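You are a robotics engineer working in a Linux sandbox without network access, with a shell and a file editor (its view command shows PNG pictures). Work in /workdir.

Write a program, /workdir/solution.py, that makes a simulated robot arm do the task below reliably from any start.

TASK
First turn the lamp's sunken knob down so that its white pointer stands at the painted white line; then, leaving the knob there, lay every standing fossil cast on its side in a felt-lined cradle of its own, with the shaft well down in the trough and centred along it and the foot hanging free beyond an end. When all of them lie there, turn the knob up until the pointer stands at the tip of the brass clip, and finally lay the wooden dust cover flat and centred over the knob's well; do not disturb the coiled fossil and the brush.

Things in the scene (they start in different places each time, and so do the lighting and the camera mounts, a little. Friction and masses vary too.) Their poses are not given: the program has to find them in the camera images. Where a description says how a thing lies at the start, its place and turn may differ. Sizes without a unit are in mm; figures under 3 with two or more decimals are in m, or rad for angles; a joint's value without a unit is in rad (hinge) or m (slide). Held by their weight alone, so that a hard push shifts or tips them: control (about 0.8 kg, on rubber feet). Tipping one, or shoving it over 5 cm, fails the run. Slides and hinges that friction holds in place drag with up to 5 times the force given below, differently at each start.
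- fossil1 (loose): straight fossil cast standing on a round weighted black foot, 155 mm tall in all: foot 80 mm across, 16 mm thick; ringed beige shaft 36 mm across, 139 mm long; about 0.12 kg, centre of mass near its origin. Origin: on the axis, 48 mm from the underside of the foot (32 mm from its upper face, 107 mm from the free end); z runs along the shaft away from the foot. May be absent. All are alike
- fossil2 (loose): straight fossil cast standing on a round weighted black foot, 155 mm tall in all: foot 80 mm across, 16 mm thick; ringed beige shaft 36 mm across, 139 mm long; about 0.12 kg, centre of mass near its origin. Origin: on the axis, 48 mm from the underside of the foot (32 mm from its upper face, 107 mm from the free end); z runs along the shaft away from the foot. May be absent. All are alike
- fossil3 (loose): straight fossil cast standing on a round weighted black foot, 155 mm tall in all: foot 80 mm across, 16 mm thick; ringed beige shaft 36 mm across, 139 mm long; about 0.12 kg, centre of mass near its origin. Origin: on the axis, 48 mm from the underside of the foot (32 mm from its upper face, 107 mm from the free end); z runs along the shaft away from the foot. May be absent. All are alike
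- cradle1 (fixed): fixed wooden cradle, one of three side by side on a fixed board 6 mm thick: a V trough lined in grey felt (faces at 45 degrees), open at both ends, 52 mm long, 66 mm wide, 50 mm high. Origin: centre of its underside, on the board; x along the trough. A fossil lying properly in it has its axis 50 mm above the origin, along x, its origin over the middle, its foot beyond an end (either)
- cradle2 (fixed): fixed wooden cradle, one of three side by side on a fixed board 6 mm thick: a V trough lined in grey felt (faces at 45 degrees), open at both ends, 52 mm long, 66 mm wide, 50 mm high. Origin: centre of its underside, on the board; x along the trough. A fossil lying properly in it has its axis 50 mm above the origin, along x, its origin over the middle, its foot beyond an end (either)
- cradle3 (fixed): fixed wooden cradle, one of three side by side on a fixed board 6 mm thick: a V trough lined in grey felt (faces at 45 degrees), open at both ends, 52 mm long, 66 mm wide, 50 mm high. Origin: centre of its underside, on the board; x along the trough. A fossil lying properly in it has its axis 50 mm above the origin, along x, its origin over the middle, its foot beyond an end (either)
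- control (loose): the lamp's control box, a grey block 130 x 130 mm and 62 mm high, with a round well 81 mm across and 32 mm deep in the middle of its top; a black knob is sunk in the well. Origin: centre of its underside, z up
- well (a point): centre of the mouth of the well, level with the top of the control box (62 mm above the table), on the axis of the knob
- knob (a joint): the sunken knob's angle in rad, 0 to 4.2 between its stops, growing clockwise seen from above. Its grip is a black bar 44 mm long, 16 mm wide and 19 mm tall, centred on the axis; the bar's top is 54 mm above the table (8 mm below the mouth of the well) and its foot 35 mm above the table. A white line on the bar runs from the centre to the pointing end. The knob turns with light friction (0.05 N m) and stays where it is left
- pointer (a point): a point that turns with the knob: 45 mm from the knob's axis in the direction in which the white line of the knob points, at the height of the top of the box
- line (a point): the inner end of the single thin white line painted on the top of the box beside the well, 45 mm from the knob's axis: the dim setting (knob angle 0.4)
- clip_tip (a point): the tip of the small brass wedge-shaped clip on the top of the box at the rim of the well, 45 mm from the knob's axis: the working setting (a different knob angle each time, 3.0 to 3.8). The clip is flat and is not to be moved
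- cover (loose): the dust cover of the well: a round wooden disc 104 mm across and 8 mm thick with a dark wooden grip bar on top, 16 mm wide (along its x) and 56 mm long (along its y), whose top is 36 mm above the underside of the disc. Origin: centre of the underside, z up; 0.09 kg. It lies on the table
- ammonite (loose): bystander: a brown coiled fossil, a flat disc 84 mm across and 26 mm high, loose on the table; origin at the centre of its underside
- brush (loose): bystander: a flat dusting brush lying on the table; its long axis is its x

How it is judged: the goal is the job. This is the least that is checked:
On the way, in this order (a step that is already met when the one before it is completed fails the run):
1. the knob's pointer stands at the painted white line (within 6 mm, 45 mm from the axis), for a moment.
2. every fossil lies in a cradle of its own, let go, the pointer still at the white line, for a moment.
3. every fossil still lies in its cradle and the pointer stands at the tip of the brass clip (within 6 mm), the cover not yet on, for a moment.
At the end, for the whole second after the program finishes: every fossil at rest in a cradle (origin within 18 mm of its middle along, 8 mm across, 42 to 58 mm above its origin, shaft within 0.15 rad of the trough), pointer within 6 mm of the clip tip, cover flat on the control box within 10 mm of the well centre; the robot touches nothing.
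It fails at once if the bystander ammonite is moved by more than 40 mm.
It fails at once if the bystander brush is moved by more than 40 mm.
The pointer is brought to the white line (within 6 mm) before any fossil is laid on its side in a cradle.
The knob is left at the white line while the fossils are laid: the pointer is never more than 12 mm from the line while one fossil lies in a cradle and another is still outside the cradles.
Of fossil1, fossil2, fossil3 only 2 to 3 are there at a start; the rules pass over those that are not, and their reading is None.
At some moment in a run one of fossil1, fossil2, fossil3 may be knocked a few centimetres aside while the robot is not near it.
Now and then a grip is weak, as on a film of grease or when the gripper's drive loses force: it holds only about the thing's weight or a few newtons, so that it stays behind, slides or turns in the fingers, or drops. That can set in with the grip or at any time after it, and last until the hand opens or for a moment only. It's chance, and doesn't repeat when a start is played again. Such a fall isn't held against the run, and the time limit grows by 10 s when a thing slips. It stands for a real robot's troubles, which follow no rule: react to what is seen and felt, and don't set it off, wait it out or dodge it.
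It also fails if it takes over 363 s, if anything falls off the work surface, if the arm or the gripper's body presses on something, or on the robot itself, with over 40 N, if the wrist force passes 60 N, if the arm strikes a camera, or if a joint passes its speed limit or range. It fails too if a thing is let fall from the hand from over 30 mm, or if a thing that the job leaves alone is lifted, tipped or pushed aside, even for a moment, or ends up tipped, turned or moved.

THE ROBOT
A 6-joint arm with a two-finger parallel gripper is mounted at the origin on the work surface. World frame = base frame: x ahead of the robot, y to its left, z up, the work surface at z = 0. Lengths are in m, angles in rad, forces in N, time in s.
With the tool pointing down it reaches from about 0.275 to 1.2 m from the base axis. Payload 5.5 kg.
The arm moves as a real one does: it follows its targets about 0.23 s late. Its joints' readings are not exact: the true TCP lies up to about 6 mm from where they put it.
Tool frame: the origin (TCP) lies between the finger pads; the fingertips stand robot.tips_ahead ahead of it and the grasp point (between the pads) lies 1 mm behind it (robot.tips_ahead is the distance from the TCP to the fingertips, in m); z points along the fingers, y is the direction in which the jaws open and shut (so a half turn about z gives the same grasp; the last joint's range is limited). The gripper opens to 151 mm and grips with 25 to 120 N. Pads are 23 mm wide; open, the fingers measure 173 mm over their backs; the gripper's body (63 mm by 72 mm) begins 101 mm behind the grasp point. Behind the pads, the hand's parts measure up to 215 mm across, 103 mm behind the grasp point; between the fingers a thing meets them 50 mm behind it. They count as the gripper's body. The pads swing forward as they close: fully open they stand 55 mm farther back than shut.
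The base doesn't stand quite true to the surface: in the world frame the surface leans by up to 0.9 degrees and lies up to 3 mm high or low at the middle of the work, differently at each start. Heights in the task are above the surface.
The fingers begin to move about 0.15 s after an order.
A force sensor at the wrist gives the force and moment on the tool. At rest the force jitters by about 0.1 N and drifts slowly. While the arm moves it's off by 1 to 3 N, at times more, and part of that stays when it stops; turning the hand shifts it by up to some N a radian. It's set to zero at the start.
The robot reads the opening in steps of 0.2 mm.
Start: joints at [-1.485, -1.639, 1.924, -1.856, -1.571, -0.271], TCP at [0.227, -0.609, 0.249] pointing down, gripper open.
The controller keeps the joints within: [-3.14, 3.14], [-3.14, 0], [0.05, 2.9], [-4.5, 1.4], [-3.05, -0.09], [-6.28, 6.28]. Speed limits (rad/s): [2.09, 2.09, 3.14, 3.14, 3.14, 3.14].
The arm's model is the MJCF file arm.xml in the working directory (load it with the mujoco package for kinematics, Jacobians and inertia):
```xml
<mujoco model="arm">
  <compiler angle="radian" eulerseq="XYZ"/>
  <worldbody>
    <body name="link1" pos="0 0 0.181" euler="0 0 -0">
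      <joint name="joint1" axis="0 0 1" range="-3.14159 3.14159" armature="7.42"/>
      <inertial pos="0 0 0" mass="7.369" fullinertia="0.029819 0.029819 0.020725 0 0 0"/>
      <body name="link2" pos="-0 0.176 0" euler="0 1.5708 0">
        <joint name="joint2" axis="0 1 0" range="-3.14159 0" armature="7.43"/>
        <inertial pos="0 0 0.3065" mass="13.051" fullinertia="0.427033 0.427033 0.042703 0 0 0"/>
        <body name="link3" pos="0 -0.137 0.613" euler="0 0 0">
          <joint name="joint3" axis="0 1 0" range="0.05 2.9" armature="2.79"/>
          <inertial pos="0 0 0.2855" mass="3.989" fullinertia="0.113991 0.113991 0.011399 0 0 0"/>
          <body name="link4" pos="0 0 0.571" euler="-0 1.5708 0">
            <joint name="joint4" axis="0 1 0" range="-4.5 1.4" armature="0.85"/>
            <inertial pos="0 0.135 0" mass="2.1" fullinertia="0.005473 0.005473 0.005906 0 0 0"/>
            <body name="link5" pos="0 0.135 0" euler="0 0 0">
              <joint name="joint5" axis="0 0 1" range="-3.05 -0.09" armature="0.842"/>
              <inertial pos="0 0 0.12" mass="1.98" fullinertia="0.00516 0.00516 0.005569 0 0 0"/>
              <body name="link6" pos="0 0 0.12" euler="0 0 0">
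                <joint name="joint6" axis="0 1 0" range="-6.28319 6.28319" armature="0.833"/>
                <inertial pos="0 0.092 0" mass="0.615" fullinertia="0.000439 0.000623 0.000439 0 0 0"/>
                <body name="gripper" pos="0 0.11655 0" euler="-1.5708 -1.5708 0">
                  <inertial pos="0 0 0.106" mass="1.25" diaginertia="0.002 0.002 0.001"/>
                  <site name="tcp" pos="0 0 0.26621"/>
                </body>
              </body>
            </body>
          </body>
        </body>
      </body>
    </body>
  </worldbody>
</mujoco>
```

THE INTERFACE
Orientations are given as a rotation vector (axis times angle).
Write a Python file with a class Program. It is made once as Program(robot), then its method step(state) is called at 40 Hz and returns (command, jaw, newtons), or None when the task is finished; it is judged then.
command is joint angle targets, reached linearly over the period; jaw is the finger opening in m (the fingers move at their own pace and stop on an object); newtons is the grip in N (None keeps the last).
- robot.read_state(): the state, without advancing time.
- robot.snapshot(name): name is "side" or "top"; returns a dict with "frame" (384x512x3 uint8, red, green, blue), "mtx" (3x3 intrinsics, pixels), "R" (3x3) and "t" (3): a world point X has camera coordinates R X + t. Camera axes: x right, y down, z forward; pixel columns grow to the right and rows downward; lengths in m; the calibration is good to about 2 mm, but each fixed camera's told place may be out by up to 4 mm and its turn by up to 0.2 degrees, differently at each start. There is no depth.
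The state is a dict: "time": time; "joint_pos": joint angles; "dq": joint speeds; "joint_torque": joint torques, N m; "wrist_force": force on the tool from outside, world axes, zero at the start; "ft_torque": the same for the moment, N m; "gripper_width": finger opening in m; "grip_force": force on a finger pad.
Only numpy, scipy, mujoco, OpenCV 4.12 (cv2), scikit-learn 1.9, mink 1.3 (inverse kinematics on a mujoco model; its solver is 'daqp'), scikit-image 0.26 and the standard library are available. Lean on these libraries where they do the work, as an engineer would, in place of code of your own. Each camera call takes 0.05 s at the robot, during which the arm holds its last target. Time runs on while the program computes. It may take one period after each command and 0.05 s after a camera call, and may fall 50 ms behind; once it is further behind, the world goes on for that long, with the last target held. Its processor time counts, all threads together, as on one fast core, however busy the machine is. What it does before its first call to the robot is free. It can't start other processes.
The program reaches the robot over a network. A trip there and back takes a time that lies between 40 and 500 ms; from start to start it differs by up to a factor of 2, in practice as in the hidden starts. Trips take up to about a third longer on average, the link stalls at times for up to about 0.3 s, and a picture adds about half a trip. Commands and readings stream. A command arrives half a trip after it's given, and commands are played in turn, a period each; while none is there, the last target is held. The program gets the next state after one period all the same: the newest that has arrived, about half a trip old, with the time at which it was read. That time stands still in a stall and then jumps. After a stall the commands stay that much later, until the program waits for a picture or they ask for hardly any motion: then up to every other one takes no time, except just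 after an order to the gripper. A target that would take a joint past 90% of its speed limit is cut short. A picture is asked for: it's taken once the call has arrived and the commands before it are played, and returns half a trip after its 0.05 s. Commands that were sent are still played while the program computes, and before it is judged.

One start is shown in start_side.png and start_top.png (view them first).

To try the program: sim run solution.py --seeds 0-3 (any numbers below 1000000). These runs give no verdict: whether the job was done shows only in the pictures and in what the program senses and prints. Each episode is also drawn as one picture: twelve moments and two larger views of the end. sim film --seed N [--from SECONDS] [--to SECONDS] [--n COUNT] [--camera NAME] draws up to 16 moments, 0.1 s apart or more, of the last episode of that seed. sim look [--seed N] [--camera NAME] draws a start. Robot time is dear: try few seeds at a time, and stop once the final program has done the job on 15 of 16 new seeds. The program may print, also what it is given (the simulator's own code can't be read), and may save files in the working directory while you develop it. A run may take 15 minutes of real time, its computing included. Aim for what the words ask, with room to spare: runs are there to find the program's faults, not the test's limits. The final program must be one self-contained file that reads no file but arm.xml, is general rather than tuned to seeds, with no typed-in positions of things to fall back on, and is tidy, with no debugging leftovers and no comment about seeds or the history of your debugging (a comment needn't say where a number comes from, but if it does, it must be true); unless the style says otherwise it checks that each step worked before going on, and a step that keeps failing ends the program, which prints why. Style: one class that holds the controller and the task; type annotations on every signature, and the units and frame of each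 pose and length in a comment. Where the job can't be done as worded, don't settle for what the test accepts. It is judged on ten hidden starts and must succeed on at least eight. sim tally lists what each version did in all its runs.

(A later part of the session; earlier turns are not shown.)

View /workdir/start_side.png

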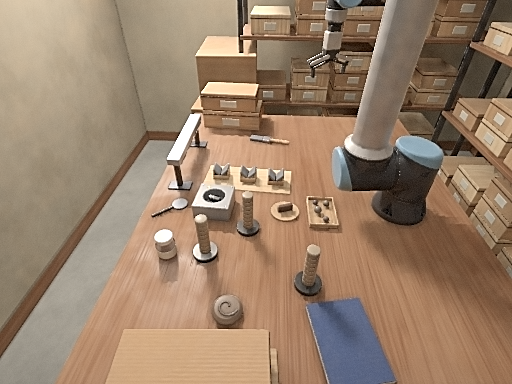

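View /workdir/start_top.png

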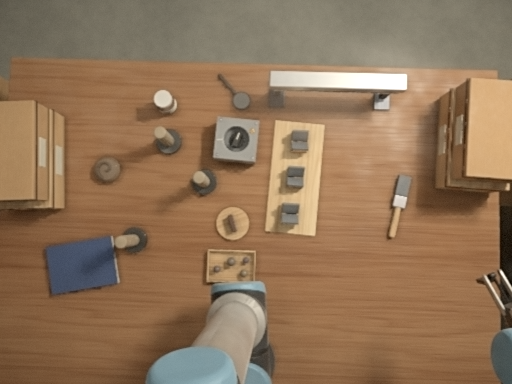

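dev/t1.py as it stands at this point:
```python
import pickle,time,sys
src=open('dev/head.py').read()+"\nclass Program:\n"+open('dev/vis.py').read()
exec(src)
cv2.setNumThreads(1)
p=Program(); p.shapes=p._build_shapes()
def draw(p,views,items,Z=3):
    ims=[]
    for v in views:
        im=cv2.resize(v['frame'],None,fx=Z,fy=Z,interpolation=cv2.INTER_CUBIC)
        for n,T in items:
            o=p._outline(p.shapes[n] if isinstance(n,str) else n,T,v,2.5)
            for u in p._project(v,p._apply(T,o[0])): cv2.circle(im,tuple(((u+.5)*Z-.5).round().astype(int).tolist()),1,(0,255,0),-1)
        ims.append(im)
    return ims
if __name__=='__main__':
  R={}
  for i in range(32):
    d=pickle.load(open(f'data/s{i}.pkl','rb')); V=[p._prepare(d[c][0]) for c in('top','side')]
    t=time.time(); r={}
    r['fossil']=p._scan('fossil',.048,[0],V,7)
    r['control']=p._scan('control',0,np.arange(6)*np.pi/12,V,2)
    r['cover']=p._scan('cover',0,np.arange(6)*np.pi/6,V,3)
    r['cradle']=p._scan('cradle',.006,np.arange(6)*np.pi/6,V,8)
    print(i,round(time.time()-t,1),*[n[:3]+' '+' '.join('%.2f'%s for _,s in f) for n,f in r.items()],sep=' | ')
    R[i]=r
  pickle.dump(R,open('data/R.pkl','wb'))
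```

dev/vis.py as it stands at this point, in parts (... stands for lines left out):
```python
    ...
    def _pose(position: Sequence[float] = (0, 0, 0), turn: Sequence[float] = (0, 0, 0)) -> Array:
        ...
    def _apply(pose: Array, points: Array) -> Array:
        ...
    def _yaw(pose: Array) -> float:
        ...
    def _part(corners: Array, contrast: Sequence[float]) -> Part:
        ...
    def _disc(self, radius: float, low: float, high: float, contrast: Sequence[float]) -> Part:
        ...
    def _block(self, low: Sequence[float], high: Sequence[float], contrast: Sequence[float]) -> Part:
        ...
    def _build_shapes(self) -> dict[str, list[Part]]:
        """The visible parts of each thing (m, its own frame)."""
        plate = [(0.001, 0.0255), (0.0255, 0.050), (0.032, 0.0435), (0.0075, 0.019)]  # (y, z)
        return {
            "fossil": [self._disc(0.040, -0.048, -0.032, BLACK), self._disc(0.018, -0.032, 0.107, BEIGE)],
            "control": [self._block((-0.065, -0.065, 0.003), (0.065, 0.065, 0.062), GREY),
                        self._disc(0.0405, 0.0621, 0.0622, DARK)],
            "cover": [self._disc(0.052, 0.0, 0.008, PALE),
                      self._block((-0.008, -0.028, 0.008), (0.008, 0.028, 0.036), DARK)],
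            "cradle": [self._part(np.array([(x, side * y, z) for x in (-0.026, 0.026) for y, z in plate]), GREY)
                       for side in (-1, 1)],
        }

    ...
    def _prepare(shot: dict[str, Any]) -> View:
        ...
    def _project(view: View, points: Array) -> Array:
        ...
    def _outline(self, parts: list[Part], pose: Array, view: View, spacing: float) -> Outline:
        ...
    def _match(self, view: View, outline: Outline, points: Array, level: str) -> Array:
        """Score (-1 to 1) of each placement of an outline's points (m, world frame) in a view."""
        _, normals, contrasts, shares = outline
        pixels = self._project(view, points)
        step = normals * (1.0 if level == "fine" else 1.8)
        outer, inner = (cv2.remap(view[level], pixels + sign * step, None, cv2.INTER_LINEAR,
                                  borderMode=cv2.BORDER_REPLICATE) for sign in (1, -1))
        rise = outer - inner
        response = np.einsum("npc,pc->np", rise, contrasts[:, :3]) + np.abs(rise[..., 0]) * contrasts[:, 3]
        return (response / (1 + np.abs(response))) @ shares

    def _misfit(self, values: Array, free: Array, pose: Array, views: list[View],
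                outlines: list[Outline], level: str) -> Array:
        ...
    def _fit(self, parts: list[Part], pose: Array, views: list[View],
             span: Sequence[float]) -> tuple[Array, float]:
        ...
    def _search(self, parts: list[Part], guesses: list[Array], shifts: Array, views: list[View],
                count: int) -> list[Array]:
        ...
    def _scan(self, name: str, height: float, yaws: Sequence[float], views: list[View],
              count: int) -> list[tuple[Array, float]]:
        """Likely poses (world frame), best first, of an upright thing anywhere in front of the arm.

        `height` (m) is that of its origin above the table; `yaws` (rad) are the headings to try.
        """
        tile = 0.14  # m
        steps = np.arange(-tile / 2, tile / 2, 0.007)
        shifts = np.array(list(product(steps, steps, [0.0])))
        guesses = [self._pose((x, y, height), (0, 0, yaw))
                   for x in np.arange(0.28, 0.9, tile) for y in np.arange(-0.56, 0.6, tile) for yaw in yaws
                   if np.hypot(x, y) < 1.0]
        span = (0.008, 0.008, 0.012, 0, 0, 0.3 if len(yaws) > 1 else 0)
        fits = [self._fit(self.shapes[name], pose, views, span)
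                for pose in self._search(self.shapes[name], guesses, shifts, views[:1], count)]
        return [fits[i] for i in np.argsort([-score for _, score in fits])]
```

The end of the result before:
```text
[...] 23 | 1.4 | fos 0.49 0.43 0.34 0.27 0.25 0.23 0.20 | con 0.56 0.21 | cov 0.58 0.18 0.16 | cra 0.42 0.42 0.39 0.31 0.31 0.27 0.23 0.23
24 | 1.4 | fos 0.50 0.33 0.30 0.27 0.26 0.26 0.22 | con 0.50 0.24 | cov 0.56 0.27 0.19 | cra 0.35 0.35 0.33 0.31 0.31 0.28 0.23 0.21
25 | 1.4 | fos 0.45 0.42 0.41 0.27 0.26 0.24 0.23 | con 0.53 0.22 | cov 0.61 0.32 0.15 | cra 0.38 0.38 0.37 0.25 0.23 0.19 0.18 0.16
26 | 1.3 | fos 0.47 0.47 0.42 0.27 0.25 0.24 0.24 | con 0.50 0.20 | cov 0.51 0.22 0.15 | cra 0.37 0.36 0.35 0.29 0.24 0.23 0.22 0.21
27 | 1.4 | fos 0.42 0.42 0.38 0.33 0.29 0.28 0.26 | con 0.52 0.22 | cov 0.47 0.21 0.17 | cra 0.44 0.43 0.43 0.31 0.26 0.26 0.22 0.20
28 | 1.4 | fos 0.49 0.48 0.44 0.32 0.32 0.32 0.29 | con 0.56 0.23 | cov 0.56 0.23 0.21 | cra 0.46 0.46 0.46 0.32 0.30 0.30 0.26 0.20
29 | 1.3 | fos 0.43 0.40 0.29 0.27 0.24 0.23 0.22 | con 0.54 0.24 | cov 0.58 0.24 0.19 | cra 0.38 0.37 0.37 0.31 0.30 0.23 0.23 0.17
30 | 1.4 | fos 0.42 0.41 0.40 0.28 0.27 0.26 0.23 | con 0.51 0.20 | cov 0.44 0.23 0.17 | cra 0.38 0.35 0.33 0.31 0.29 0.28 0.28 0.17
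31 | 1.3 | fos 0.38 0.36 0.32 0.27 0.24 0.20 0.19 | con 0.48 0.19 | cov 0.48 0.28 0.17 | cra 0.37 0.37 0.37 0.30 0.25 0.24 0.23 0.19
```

```bash
cd /workdir; cat > dev/t2.py <<'E'
from t1 import *
R=pickle.load(open('data/R.pkl','rb'))
rows=[]
for i in (13,17,2,21):
    d=pickle.load(open(f'data/s{i}.pkl','rb')); V=[p._prepare(d[c][0]) for c in('top','side')]
    r=R[i]; it=[(n,T) for n,k in(('fossil',4),('control',1),('cover',1),('cradle',4)) for T,_ in r[n][:k]]
    for n,T in it: print(i,n,T[:3,3].round(3),round(p._yaw(T),2))
    a,b=draw(p,V,it); rows.append(np.hstack([a[240:840,240:1230],b[450:1050,390:1080]]))
cv2.imwrite('pics/t.png',np.vstack(rows)[...,::-1])
E
python dev/t2.py
```

View /workdir/pics/t.png

```text
13 fossil [0.479 0.236 0.053] 0.0
13 fossil [ 0.844 -0.43   0.036] 0.0
13 fossil [0.79  0.21  0.054] 0.0
13 fossil [0.647 0.091 0.064] 0.0
13 control [0.639 0.089 0.   ] 0.17
13 cover [0.425 0.12  0.004] 2.43
13 cradle [ 0.547 -0.181  0.006] 1.61
13 cradle [ 0.429 -0.185  0.01 ] 1.53
13 cradle [ 0.664 -0.208  0.004] 1.64
13 cradle [ 0.788  0.219 -0.01 ] 1.96
17 fossil [0.594 0.342 0.063] 0.0
17 fossil [0.446 0.237 0.06 ] 0.0
17 fossil [0.805 0.05  0.053] 0.0
17 fossil [0.815 0.153 0.051] 0.0
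17 control [0.601 0.088 0.01 ] 0.04
17 cover [0.455 0.062 0.009] 0.64
17 cradle [ 0.436 -0.212  0.014] 1.57
17 cradle [ 0.547 -0.192  0.014] 1.7
17 cradle [ 0.665 -0.193  0.015] 1.58
17 cradle [0.825 0.16  0.001] 2.02
2 fossil [0.46  0.188 0.046] 0.0
2 fossil [0.374 0.337 0.047] 0.0
2 fossil [ 0.85  -0.429  0.038] 0.0
2 fossil [ 0.85  -0.071  0.041] 0.0
2 control [ 0.619  0.084 -0.005] 0.13
2 cover [ 0.469 -0.007 -0.004] 2.57
2 cradle [ 0.368 -0.303 -0.004] 1.71
2 cradle [ 0.596 -0.258 -0.004] 1.66
2 cradle [ 0.478 -0.269 -0.007] 1.72
2 cradle [ 0.818  0.282 -0.01 ] 2.08
21 fossil [0.544 0.11  0.053] 0.0
21 fossil [0.544 0.469 0.058] 0.0
21 fossil [ 0.841 -0.43   0.034] 0.0
21 fossil [0.83  0.27  0.043] 0.0
21 control [ 0.654 -0.006 -0.001] 0.19
21 cover [ 0.477 -0.059  0.006] 1.12
21 cradle [ 0.625 -0.302  0.01 ] 1.44
21 cradle [ 0.51  -0.299  0.014] 1.43
21 cradle [ 0.391 -0.271  0.014] 1.53
21 cradle [ 0.632 -0.052 -0.004] 1.65
```

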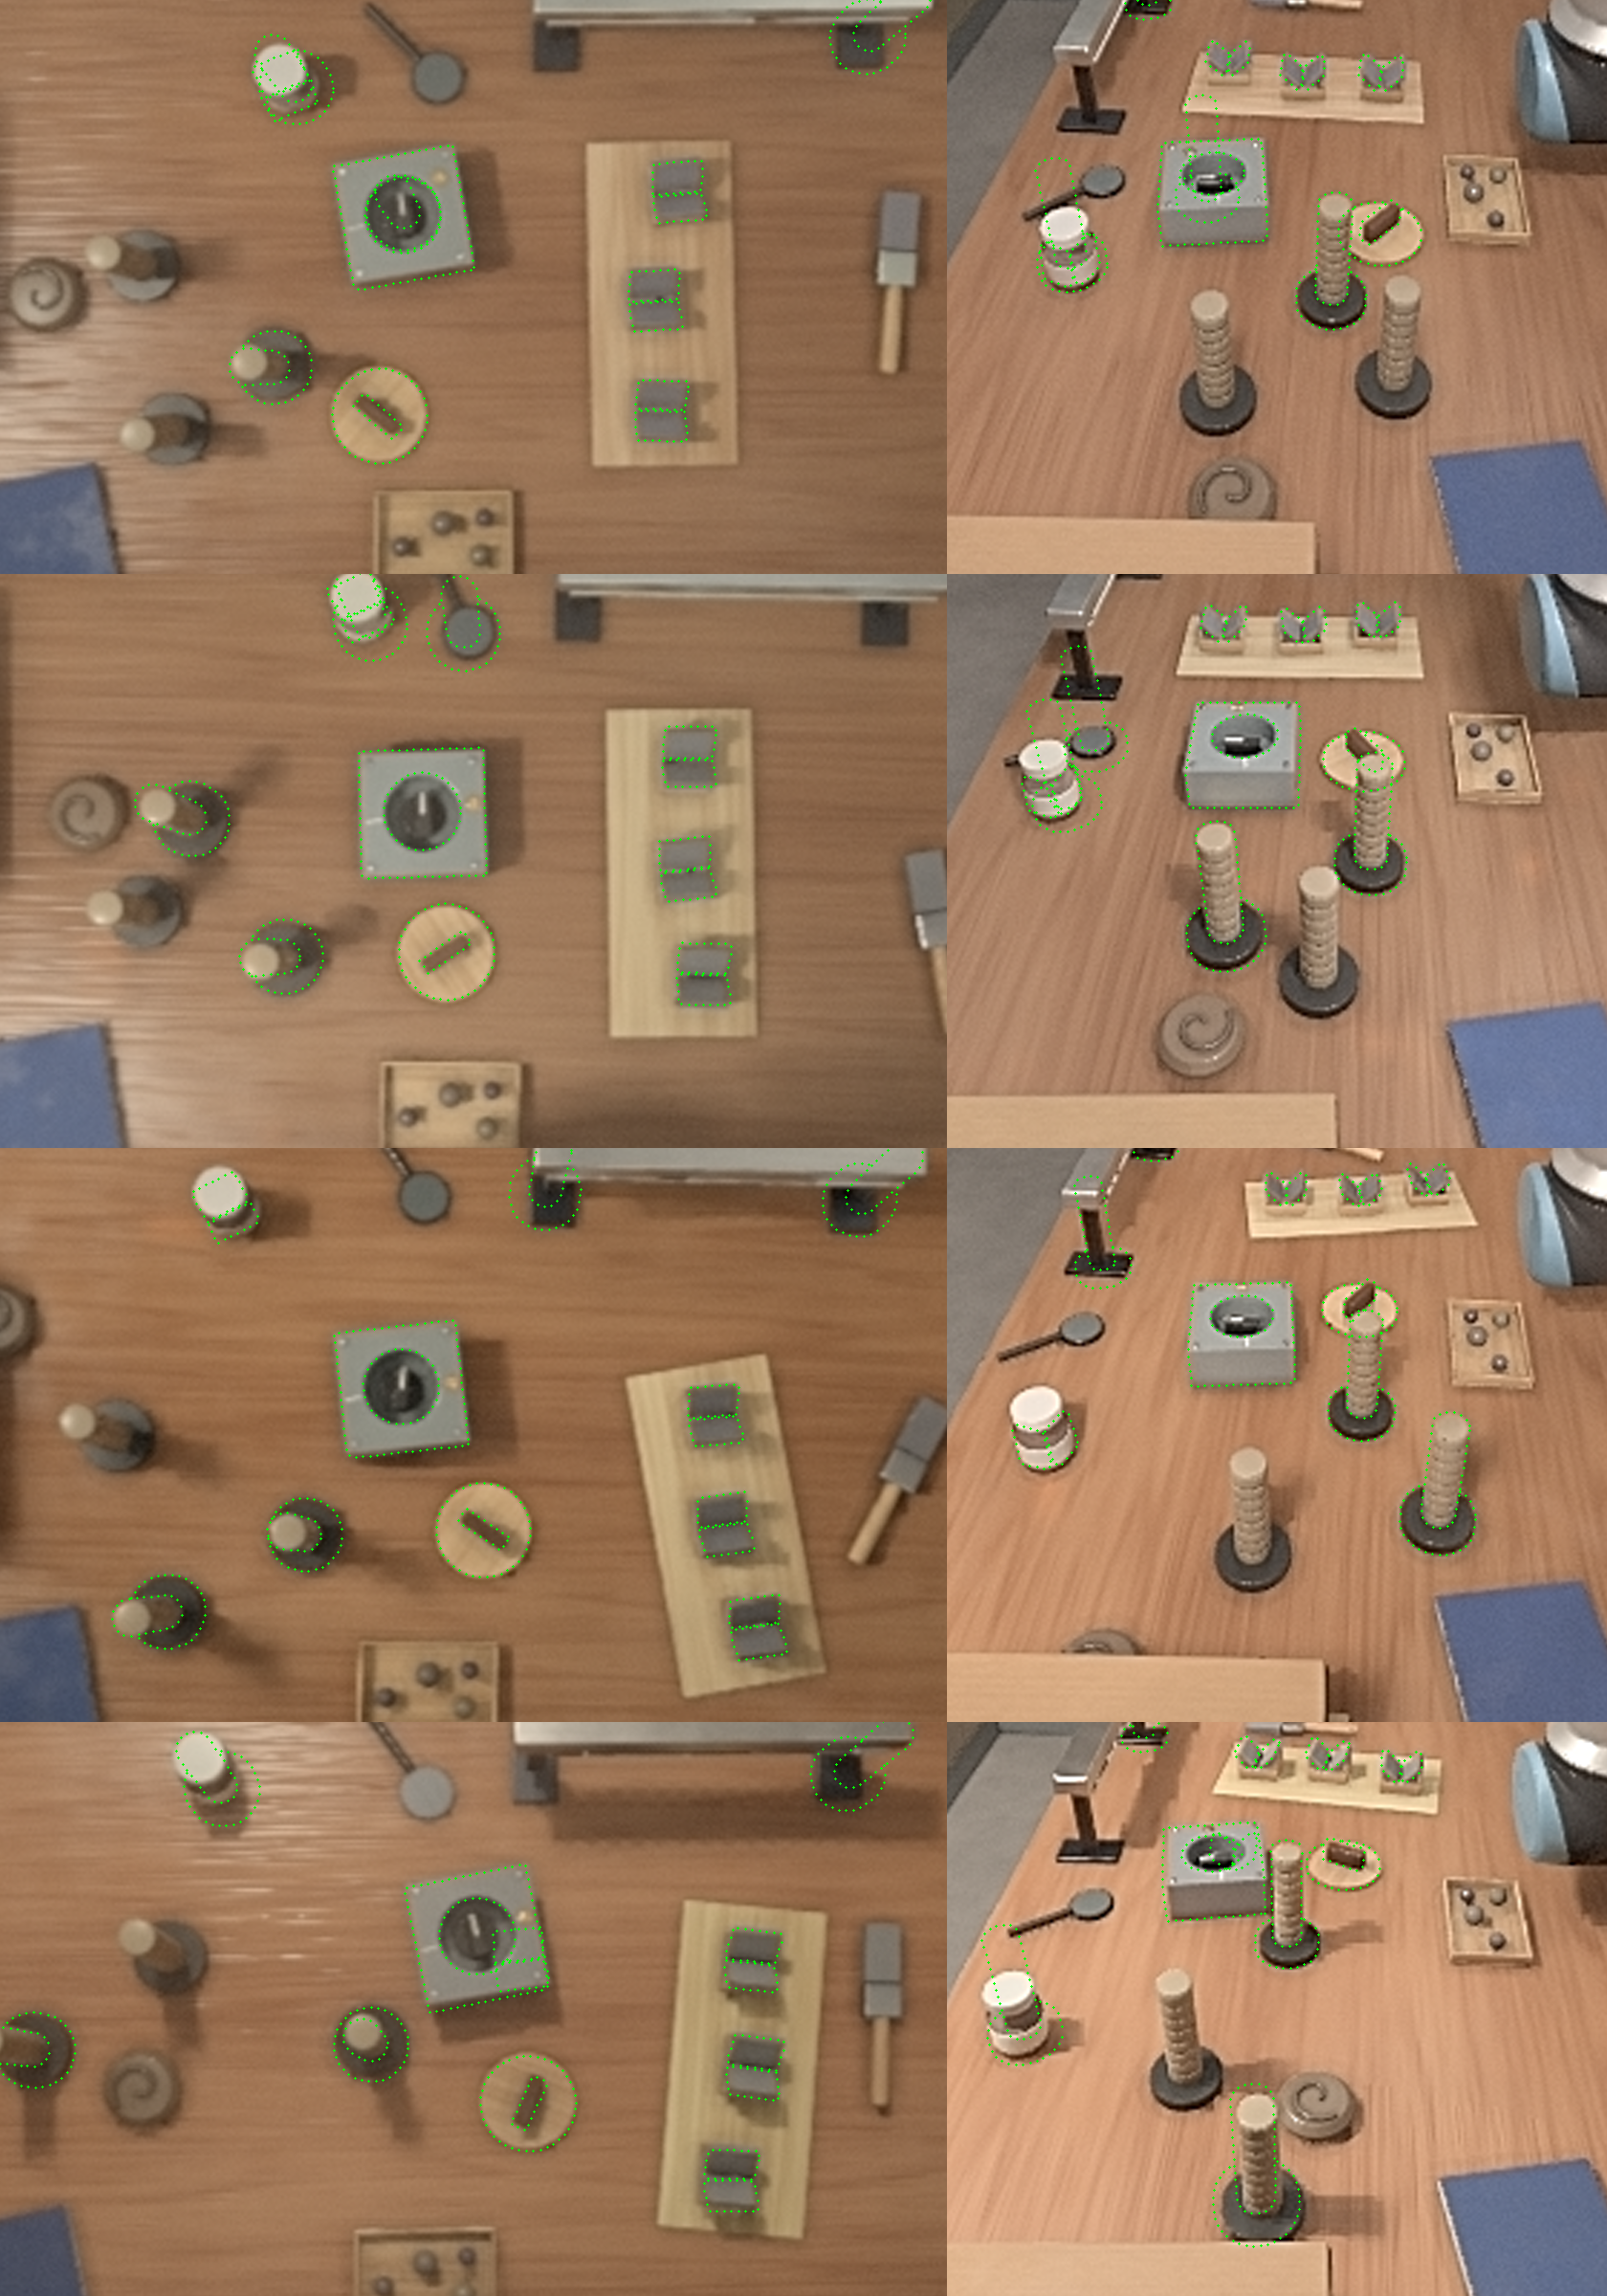

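```bash
cd /workdir; python - <<'E'
s=open('dev/vis.py').read()
s=s.replace('''        outer, inner = (cv2.remap(view[level], pixels + sign * step, None, cv2.INTER_LINEAR,
                                  borderMode=cv2.BORDER_REPLICATE) for sign in (1, -1))
        rise = outer - inner
        response = np.einsum("npc,pc->np", rise, contrasts[:, :3]) + np.abs(rise[..., 0]) * contrasts[:, 3]
        return (response / (1 + np.abs(response))) @ shares
''','''        along = step[:, ::-1] * np.float32((1, -1))
        outer, inner, ahead, behind = (
            cv2.remap(view[level], pixels + offset, None, cv2.INTER_LINEAR, borderMode=cv2.BORDER_REPLICATE)
            for offset in (step, -step, along, -along))
        rise = outer - inner
        response = np.einsum("npc,pc->np", rise, contrasts[:, :3]) + np.abs(rise[..., 0]) * contrasts[:, 3]
        crosswise = np.abs(ahead - behind)[..., 0] * (np.abs(contrasts[:, 0]) + contrasts[:, 3])
        return (response / (0.7 + np.abs(response) + 3 * crosswise)) @ shares
''')
s=s.replace("self._disc(0.018, -0.032, 0.107, BEIGE)],","self._disc(0.018, -0.032, 0.1065, BEIGE),\n                       self._disc(0.018, 0.1068, 0.107, PALE)],")
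s=s.replace("shifts, views[:1], count","shifts, views, count").replace("(0.008, 0.008, 0.012,","(0.012, 0.012, 0.016,")
open('dev/vis.py','w').write(s)
s=open('dev/t1.py').read()
s=s.replace("print(i,round","print(i,'32322222333233323322332323333332'[i],round").replace("V,7)","V,10)")
open('dev/t1.py','w').write(s)
E
OMP_NUM_THREADS=1 python dev/t1.py
```

```text
0 | 3 | 2.8 | fos 0.44 0.44 0.42 0.24 0.24 0.23 0.22 0.21 0.20 0.20 | con 0.54 0.25 | cov 0.41 0.16 0.15 | cra 0.35 0.35 0.34 0.30 0.30 0.30 0.27 0.25
1 | 2 | 3.0 | fos 0.46 0.45 0.26 0.25 0.24 0.24 0.23 0.22 0.20 0.20 | con 0.57 0.27 | cov 0.48 0.21 0.15 | cra 0.36 0.35 0.35 0.30 0.30 0.28 0.28 0.28
2 | 3 | 2.8 | fos 0.49 0.48 0.48 0.25 0.24 0.24 0.23 0.23 0.21 0.19 | con 0.59 0.24 | cov 0.55 0.20 0.15 | cra 0.35 0.35 0.34 0.31 0.30 0.29 0.28 0.22
3 | 2 | 2.7 | fos 0.45 0.37 0.25 0.24 0.23 0.20 0.20 0.18 0.18 0.17 | con 0.55 0.24 | cov 0.47 0.19 0.17 | cra 0.40 0.39 0.38 0.31 0.29 0.29 0.25 0.25
4 | 2 | 2.8 | fos 0.48 0.48 0.23 0.22 0.21 0.21 0.20 0.20 0.20 0.18 | con 0.53 0.26 | cov 0.46 0.17 0.11 | cra 0.36 0.36 0.36 0.30 0.26 0.26 0.25 0.24
5 | 2 | 2.9 | fos 0.46 0.43 0.24 0.24 0.22 0.22 0.20 0.20 0.20 0.20 | con 0.55 0.24 | cov 0.55 0.19 0.15 | cra 0.38 0.34 0.33 0.31 0.31 0.27 0.25 0.25
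6 | 2 | 2.9 | fos 0.49 0.48 0.23 0.23 0.22 0.21 0.19 0.19 0.19 0.15 | con 0.55 0.27 | cov 0.50 0.18 0.17 | cra 0.35 0.33 0.32 0.28 0.27 0.26 0.26 0.25
7 | 2 | 2.9 | fos 0.47 0.45 0.24 0.24 0.21 0.21 0.20 0.19 0.18 0.17 | con 0.54 0.25 | cov 0.52 0.21 0.19 | cra 0.40 0.40 0.38 0.32 0.28 0.27 0.25 0.24
8 | 3 | 2.9 | fos 0.47 0.45 0.45 0.23 0.22 0.22 0.21 0.19 0.19 0.19 | con 0.54 0.26 | cov 0.48 0.23 0.20 | cra 0.36 0.35 0.34 0.30 0.29 0.28 0.27 0.26
9 | 3 | 2.8 | fos 0.44 0.41 0.40 0.22 0.20 0.19 0.19 0.19 0.18 0.17 | con 0.52 0.23 | cov 0.51 0.20 0.17 | cra 0.34 0.34 0.28 0.27 0.26 0.25 0.25 0.22
10 | 3 | 2.9 | fos 0.48 0.44 0.43 0.26 0.24 0.23 0.21 0.20 0.19 0.18 | con 0.53 0.24 | cov 0.49 0.18 0.16 | cra 0.39 0.36 0.33 0.28 0.25 0.24 0.23 0.22
11 | 2 | 2.8 | fos 0.40 0.38 0.24 0.23 0.22 0.21 0.20 0.20 0.19 0.19 | con 0.50 0.24 | cov 0.44 0.15 0.13 | cra 0.35 0.35 0.33 0.30 0.25 0.25 0.24 0.23
12 | 3 | 2.8 | fos 0.51 0.50 0.50 0.27 0.26 0.22 0.21 0.19 0.18 0.17 | con 0.57 0.27 | cov 0.41 0.24 0.19 | cra 0.36 0.35 0.34 0.34 0.31 0.31 0.31 0.29
13 | 3 | 2.7 | fos 0.43 0.41 0.38 0.24 0.23 0.22 0.22 0.21 0.21 0.18 | con 0.53 0.26 | cov 0.43 0.20 0.19 | cra 0.34 0.33 0.33 0.30 0.29 0.27 0.26 0.26
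14 | 3 | 2.9 | fos 0.44 0.44 0.44 0.23 0.23 0.22 0.21 0.20 0.18 0.18 | con 0.55 0.25 | cov 0.41 0.22 0.21 | cra 0.39 0.38 0.37 0.32 0.30 0.28 0.25 0.25
15 | 2 | 2.8 | fos 0.48 0.39 0.24 0.23 0.23 0.22 0.21 0.19 0.18 0.17 | con 0.52 0.26 | cov 0.46 0.20 0.18 | cra 0.37 0.35 0.35 0.29 0.28 0.27 0.27 0.27
16 | 3 | 2.9 | fos 0.49 0.49 0.48 0.25 0.25 0.25 0.23 0.22 0.20 0.20 | con 0.55 0.27 | cov 0.30 0.24 0.16 | cra 0.35 0.35 0.33 0.32 0.29 0.29 0.29 0.27
17 | 3 | 2.8 | fos 0.42 0.40 0.39 0.24 0.22 0.22 0.21 0.20 0.19 0.19 | con 0.55 0.25 | cov 0.44 0.19 0.16 | cra 0.37 0.34 0.34 0.29 0.27 0.27 0.26 0.25
18 | 2 | 2.8 | fos 0.48 0.47 0.26 0.24 0.22 0.20 0.20 0.20 0.19 0.18 | con 0.55 0.24 | cov 0.51 0.19 0.18 | cra 0.36 0.34 0.34 0.29 0.29 0.28 0.27 0.26
19 | 2 | 2.8 | fos 0.46 0.42 0.25 0.24 0.22 0.22 0.21 0.21 0.20 0.18 | con 0.55 0.26 | cov 0.38 0.17 0.13 | cra 0.34 0.33 0.33 0.30 0.30 0.29 0.26 0.24
20 | 3 | 2.8 | fos 0.49 0.49 0.41 0.23 0.23 0.22 0.22 0.21 0.20 0.19 | con 0.55 0.24 | cov 0.49 0.18 0.17 | cra 0.36 0.32 0.32 0.30 0.29 0.27 0.26 0.25
21 | 3 | 2.8 | fos 0.43 0.34 0.33 0.22 0.22 0.22 0.22 0.21 0.20 0.18 | con 0.50 0.26 | cov 0.43 0.20 0.20 | cra 0.38 0.36 0.34 0.30 0.27 0.26 0.26 0.25
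22 | 2 | 2.8 | fos 0.46 0.38 0.23 0.22 0.21 0.21 0.20 0.20 0.19 0.18 | con 0.53 0.22 | cov 0.53 0.19 0.16 | cra 0.40 0.38 0.37 0.28 0.28 0.26 0.24 0.22
23 | 3 | 2.8 | fos 0.48 0.43 0.39 0.22 0.22 0.21 0.20 0.20 0.20 0.17 | con 0.55 0.28 | cov 0.48 0.23 0.21 | cra 0.36 0.35 0.35 0.30 0.28 0.26 0.26 0.26
24 | 2 | 2.8 | fos 0.48 0.43 0.27 0.23 0.23 0.21 0.21 0.20 0.20 0.19 | con 0.51 0.26 | cov 0.48 0.20 0.15 | cra 0.36 0.34 0.33 0.31 0.30 0.28 0.27 0.25
25 | 3 | 2.7 | fos 0.45 0.44 0.42 0.23 0.21 0.21 0.20 0.19 0.19 0.18 | con 0.54 0.24 | cov 0.54 0.24 0.22 | cra 0.37 0.37 0.36 0.30 0.30 0.29 0.29 0.28
26 | 3 | 2.8 | fos 0.47 0.46 0.43 0.25 0.24 0.23 0.21 0.21 0.20 0.19 | con 0.50 0.22 | cov 0.46 0.18 0.13 | cra 0.38 0.34 0.33 0.31 0.27 0.25 0.25 0.25
27 | 3 | 2.9 | fos 0.43 0.40 0.35 0.22 0.21 0.19 0.19 0.19 0.18 0.18 | con 0.52 0.26 | cov 0.40 0.24 0.23 | cra 0.42 0.42 0.40 0.30 0.27 0.27 0.23 0.22
28 | 3 | 2.8 | fos 0.47 0.46 0.45 0.26 0.26 0.23 0.21 0.20 0.19 0.18 | con 0.56 0.27 | cov 0.49 0.20 0.18 | cra 0.43 0.43 0.41 0.31 0.30 0.29 0.27 0.27
29 | 3 | 3.1 | fos 0.44 0.43 0.42 0.24 0.23 0.23 0.22 0.21 0.20 0.19 | con 0.54 0.23 | cov 0.53 0.18 0.16 | cra 0.39 0.38 0.36 0.28 0.28 0.28 0.27 0.27
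30 | 3 | 2.9 | fos 0.43 0.39 0.37 0.28 0.26 0.23 0.21 0.20 0.19 0.19 | con 0.50 0.20 | cov 0.40 0.20 0.19 | cra 0.33 0.33 0.33 0.32 0.31 0.30 0.28 0.27
31 | 2 | 2.9 | fos 0.39 0.37 0.25 0.23 0.22 0.22 0.19 0.18 0.18 0.18 | con 0.49 0.24 | cov 0.42 0.23 0.17 | cra 0.36 0.36 0.35 0.31 0.29 0.25 0.24 0.24
```

```bash
cd /workdir; cat > dev/t2.py <<'E'
from t1 import *
R=pickle.load(open('data/R.pkl','rb'))
ims=[]
for i,n,k in ((21,'fossil',1),(21,'fossil',2),(27,'fossil',2),(3,'fossil',1),(31,'fossil',1),(30,'fossil',2),(30,'fossil',3),(16,'cover',0),(19,'cover',0),(9,'cradle',2),(30,'cradle',3),(2,'fossil',0)):
    d=pickle.load(open(f'data/s{i}.pkl','rb')); V=[p._prepare(d[c][0]) for c in('top','side')]
    T=R[i][n][k][0]; print(i,n,T[:3,3].round(3),[round(p._fit(p.shapes[n],T,[v],(.01,.01,0,0,0,0))[1],2) for v in V],p._fit(p.shapes[n],T,V,(.01,.01,.01,0,0,0))[1])
    r=[]
    for v,im in zip(V,draw(p,V,[(n,T)],5)):
        u=p._project(v,T[:3,3]+[0,0,.02])*5; r.append(cv2.getRectSubPix(im,(300,380),tuple(u.tolist())))
    ims.append(np.hstack(r))
cv2.imwrite('pics/t.png',np.vstack([np.hstack(ims[i:i+3]) for i in range(0,12,3)])[...,::-1])
E
python dev/t2.py
```

View /workdir/pics/t.png

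```text
21 fossil [0.544 0.473 0.048] [0.44, 0.42] 0.3419894479384346
21 fossil [0.638 0.326 0.049] [0.39, 0.47] 0.33224572988549117
27 fossil [0.589 0.175 0.049] [0.44, 0.31] 0.349066276090195
3 fossil [0.584 0.313 0.045] [0.36, 0.38] 0.37245160234097396
31 fossil [0.382 0.311 0.052] [0.46, 0.46] 0.36790112802271635
30 fossil [0.535 0.126 0.045] [0.5, 0.33] 0.36728959666070105
30 fossil [ 0.849 -0.433  0.047] [0.23, 0.31] 0.2781210070364522
16 cover [0.427 0.048 0.009] [0.43, 0.2] 0.30386269411352107
19 cover [0.432 0.139 0.013] [0.49, 0.26] 0.3733304509293658
9 cradle [ 0.689 -0.573  0.012] [0.21, 0.35] 0.2841588631542368
30 cradle [ 0.646 -0.397  0.003] [0.26, 0.39] 0.3204298096249246
2 fossil [0.461 0.188 0.044] [0.51, 0.48] 0.48992850469387716
```

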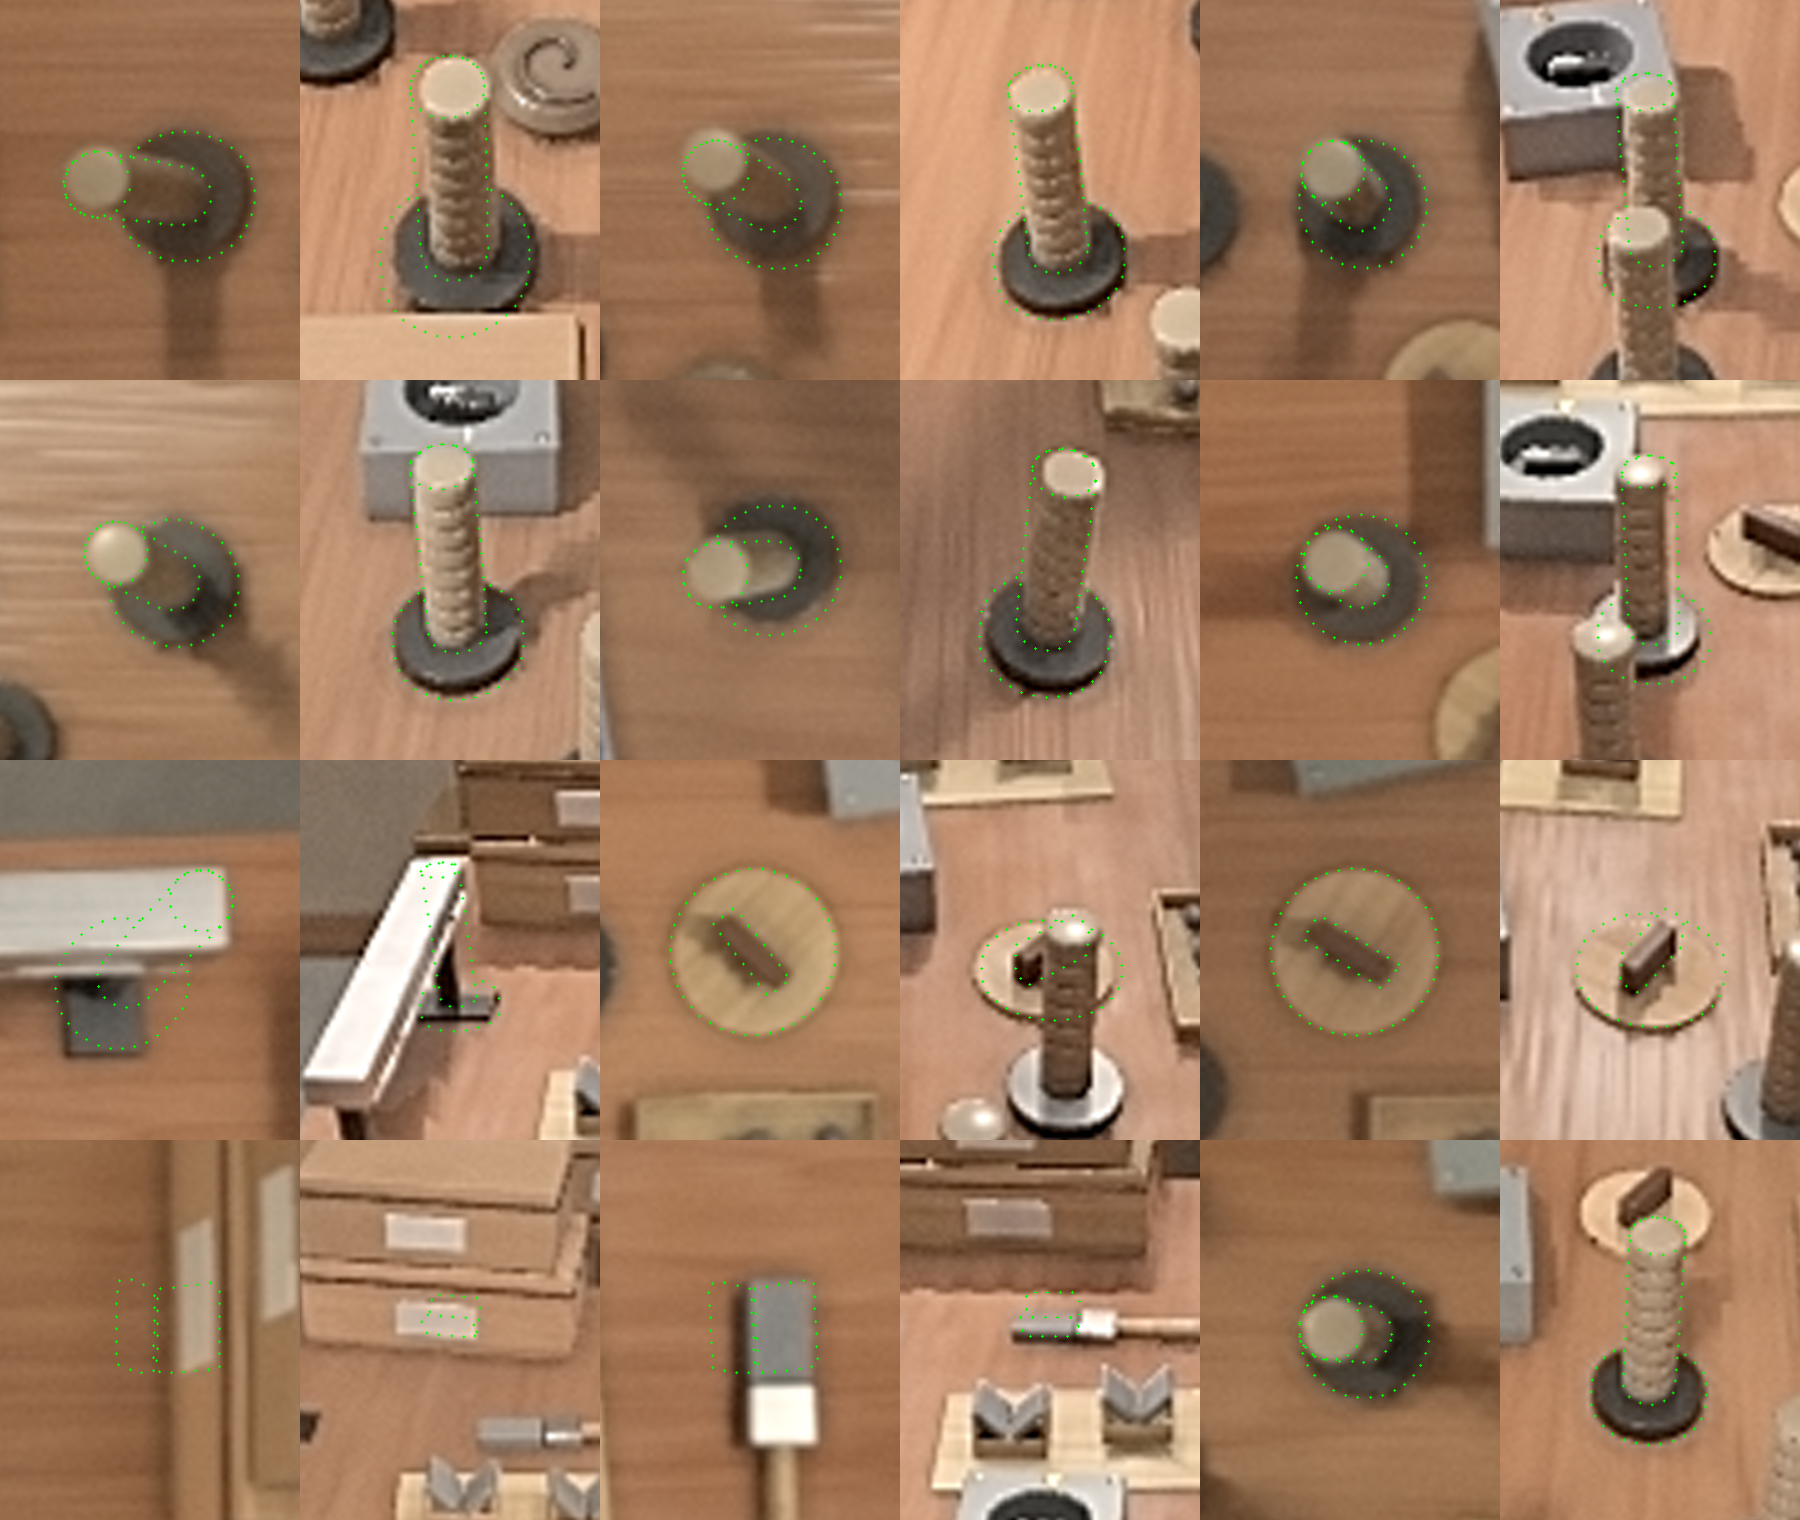

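```bash
cd /workdir; cat > dev/t3.py <<'E'
from t1 import *
sh,log=pickle.load(open('data/hand.pkl','rb'))
d=pickle.load(open(f'data/s1.pkl','rb')); B=[p._prepare(d[c][0]) for c in('top','side')]
rows=[[],[]]
for s in sh[2:]:
    V=[p._prepare(s[c]) for c in('top','side')]; w=s['st']['gripper_width']
    T=np.eye(4); T[:3,3],T[:3,:3]=s['pose']
    back=.08-np.sqrt(.08**2-w*w/4)
    for j,v in enumerate(V):
      for th in (.007,.011,.009):
        pads=[p._block((-.0115,sg*w/2,-.019-back),(.0115,sg*(w/2+th),.017-back),DARK) for sg in(-1,1)]
        F,sc=p._fit(pads,T,[v],(.018,.018,0,0,0,0)); print(round(w,3),j,th,((F-T)[:3,3]*1000).round(1),round(sc,2))
      im=draw(p,[v],[(pads,F)],8)[0]; rows[j].append(cv2.getRectSubPix(im,(320,320),tuple((p._project(v,T[:3,3])*8).tolist())))
cv2.imwrite('pics/t.png',np.vstack([np.hstack(r) for r in rows])[...,::-1])
R=pickle.load(open('data/R.pkl','rb')); ims=[]
for i in range(32):
    v=pickle.load(open(f'data/s{i}.pkl','rb'))['top'][0]; T=R[i]['control'][0][0]
    g=np.linspace(.07,-.07,240); X,Y=np.meshgrid(g,g,indexing='ij'); u=p._project(v,p._apply(T,np.dstack([X,Y,X*0+.062])))
    ims.append(cv2.remap(v['frame'],u,None,cv2.INTER_CUBIC))
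cv2.imwrite('pics/s.png',np.vstack([np.hstack(ims[i:i+8]) for i in range(0,32,8)])[...,::-1])
E
python dev/t3.py
```

View /workdir/pics/t.png

View /workdir/pics/s.png

```text
0.036 0 0.007 [ -4.  -21.5   0. ] 0.21
0.036 0 0.011 [ -4. -22.   0.] 0.18
0.036 0 0.009 [ -3.9 -21.4   0. ] 0.2
0.036 1 0.007 [4.6 1.8 0. ] 0.46
0.036 1 0.011 [ 4.9 -0.2  0. ] 0.47
0.036 1 0.009 [4.5 2.4 0. ] 0.47
-0.0 0 0.007 [-20.9 -14.1   0. ] 0.21
-0.0 0 0.011 [-19.2 -14.    0. ] 0.23
-0.0 0 0.009 [-18.5 -14.1   0. ] 0.23
-0.0 1 0.007 [3.8 0.4 0. ] 0.43
-0.0 1 0.011 [ 4.7 -1.8  0. ] 0.35
-0.0 1 0.009 [ 4.8 -1.   0. ] 0.37
-0.0 0 0.007 [3.  4.7 0. ] 0.38
-0.0 0 0.011 [1.7 5.1 0. ] 0.34
-0.0 0 0.009 [2.7 5.1 0. ] 0.38
-0.0 1 0.007 [3.8 0.2 0. ] 0.44
-0.0 1 0.011 [ 4.4 -6.1  0. ] 0.38
-0.0 1 0.009 [4.6 0.1 0. ] 0.43
0.036 0 0.007 [ 13.7 -15.2   0. ] 0.27
0.036 0 0.011 [ 13.4 -15.5   0. ] 0.28
0.036 0 0.009 [ 13.6 -15.2   0. ] 0.28
0.036 1 0.007 [4.5 1.3 0. ] 0.49
0.036 1 0.011 [ 5.2 -3.   0. ] 0.45
0.036 1 0.009 [ 4.3 -1.8  0. ] 0.48
0.08 0 0.007 [2.7 3.2 0. ] 0.22
0.08 0 0.011 [4.  3.9 0. ] 0.24
0.08 0 0.009 [2.8 4.  0. ] 0.25
0.08 1 0.007 [5.2 0.6 0. ] 0.47
0.08 1 0.011 [4.5 2.  0. ] 0.43
0.08 1 0.009 [4.8 1.4 0. ] 0.47
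0.036 0 0.007 [-13.   -1.1   0. ] 0.17
0.036 0 0.011 [-10.4   0.7   0. ] 0.17
0.036 0 0.009 [-12.3   0.4   0. ] 0.16
0.036 1 0.007 [ 6.2 -3.3  0. ] 0.29
0.036 1 0.011 [ 7.9 -9.3  0. ] 0.3
0.036 1 0.009 [  8.7 -13.6   0. ] 0.24
```

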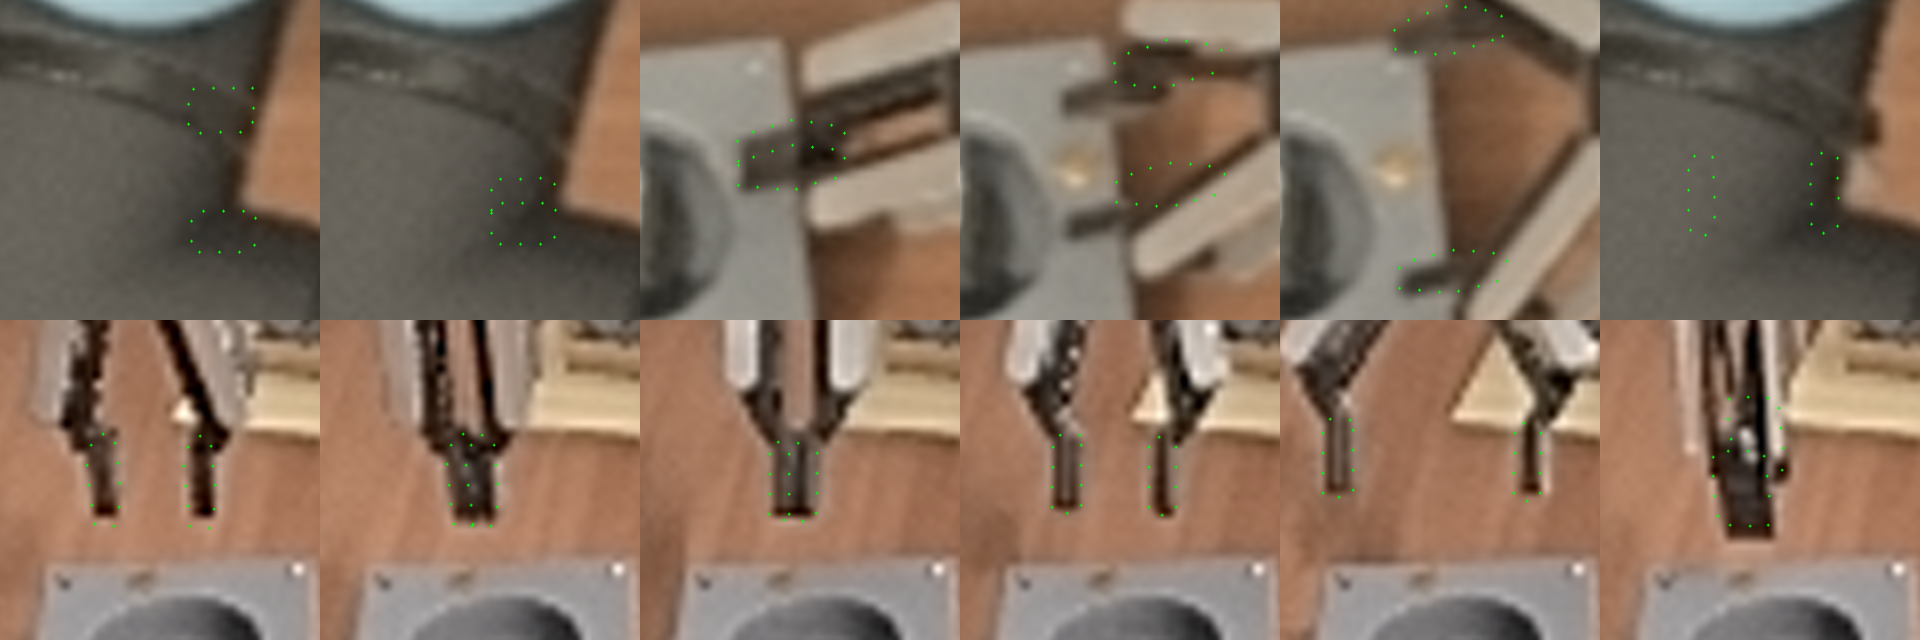

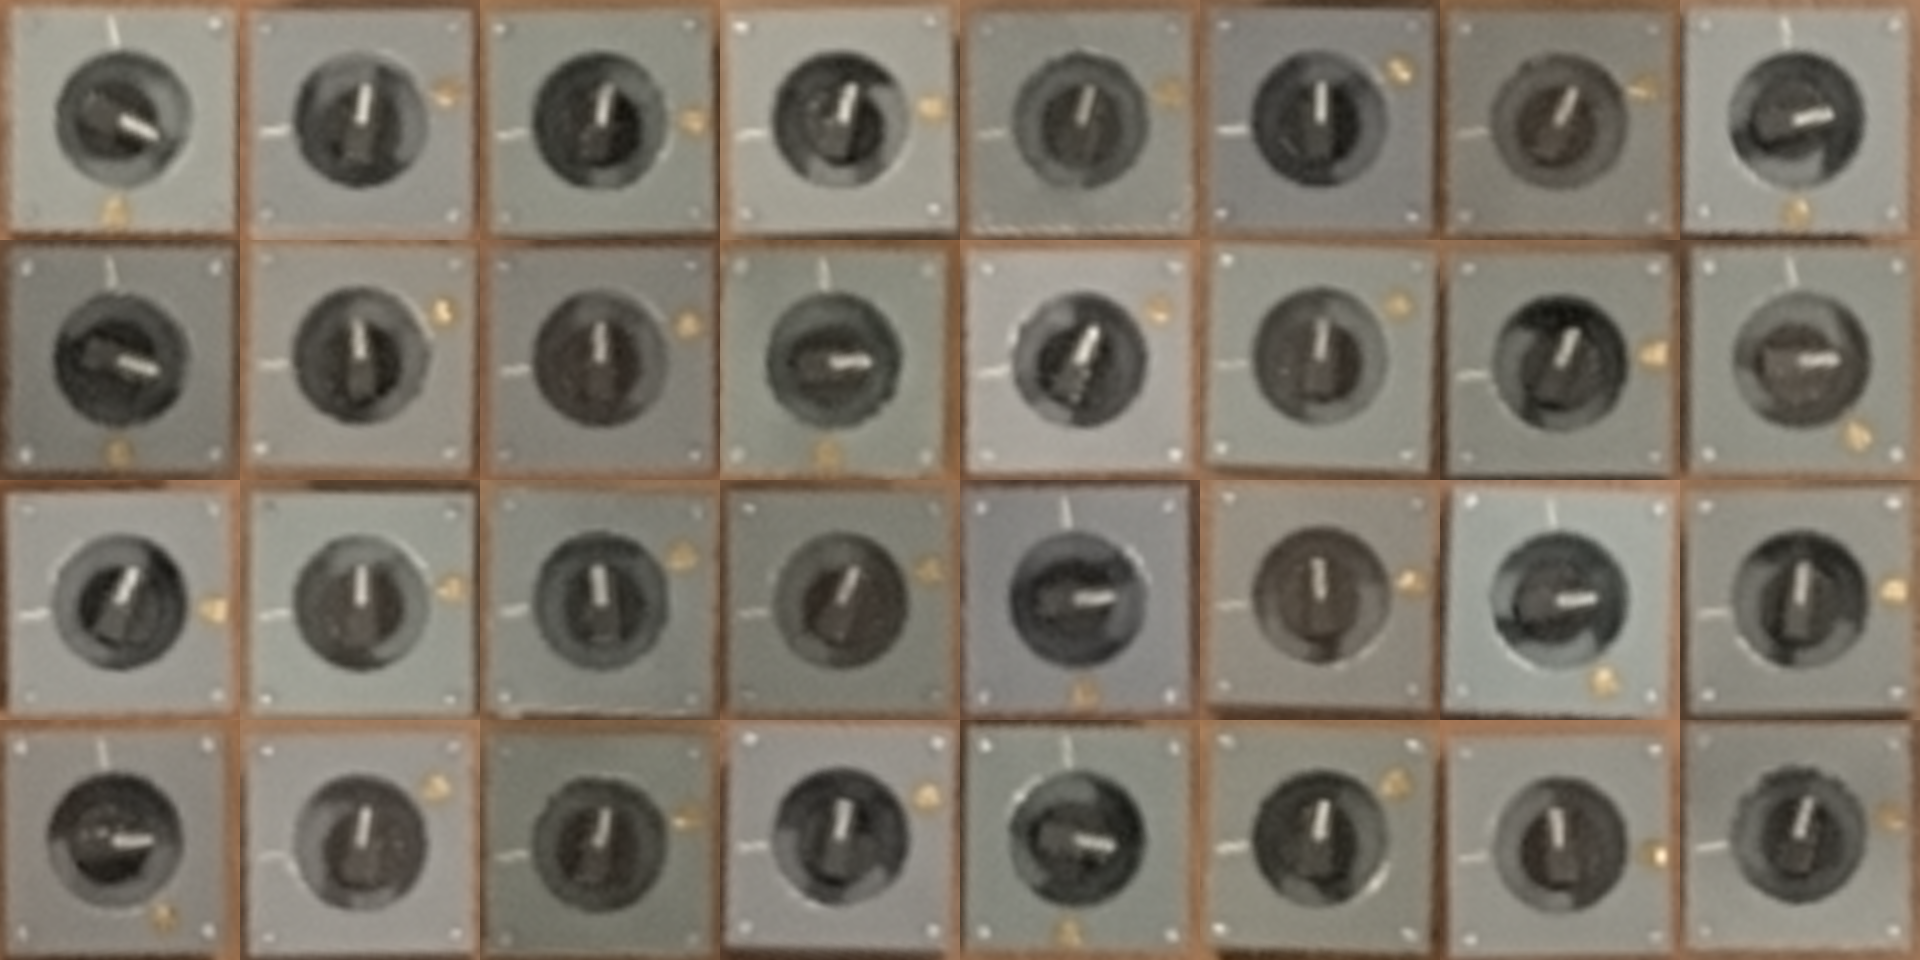

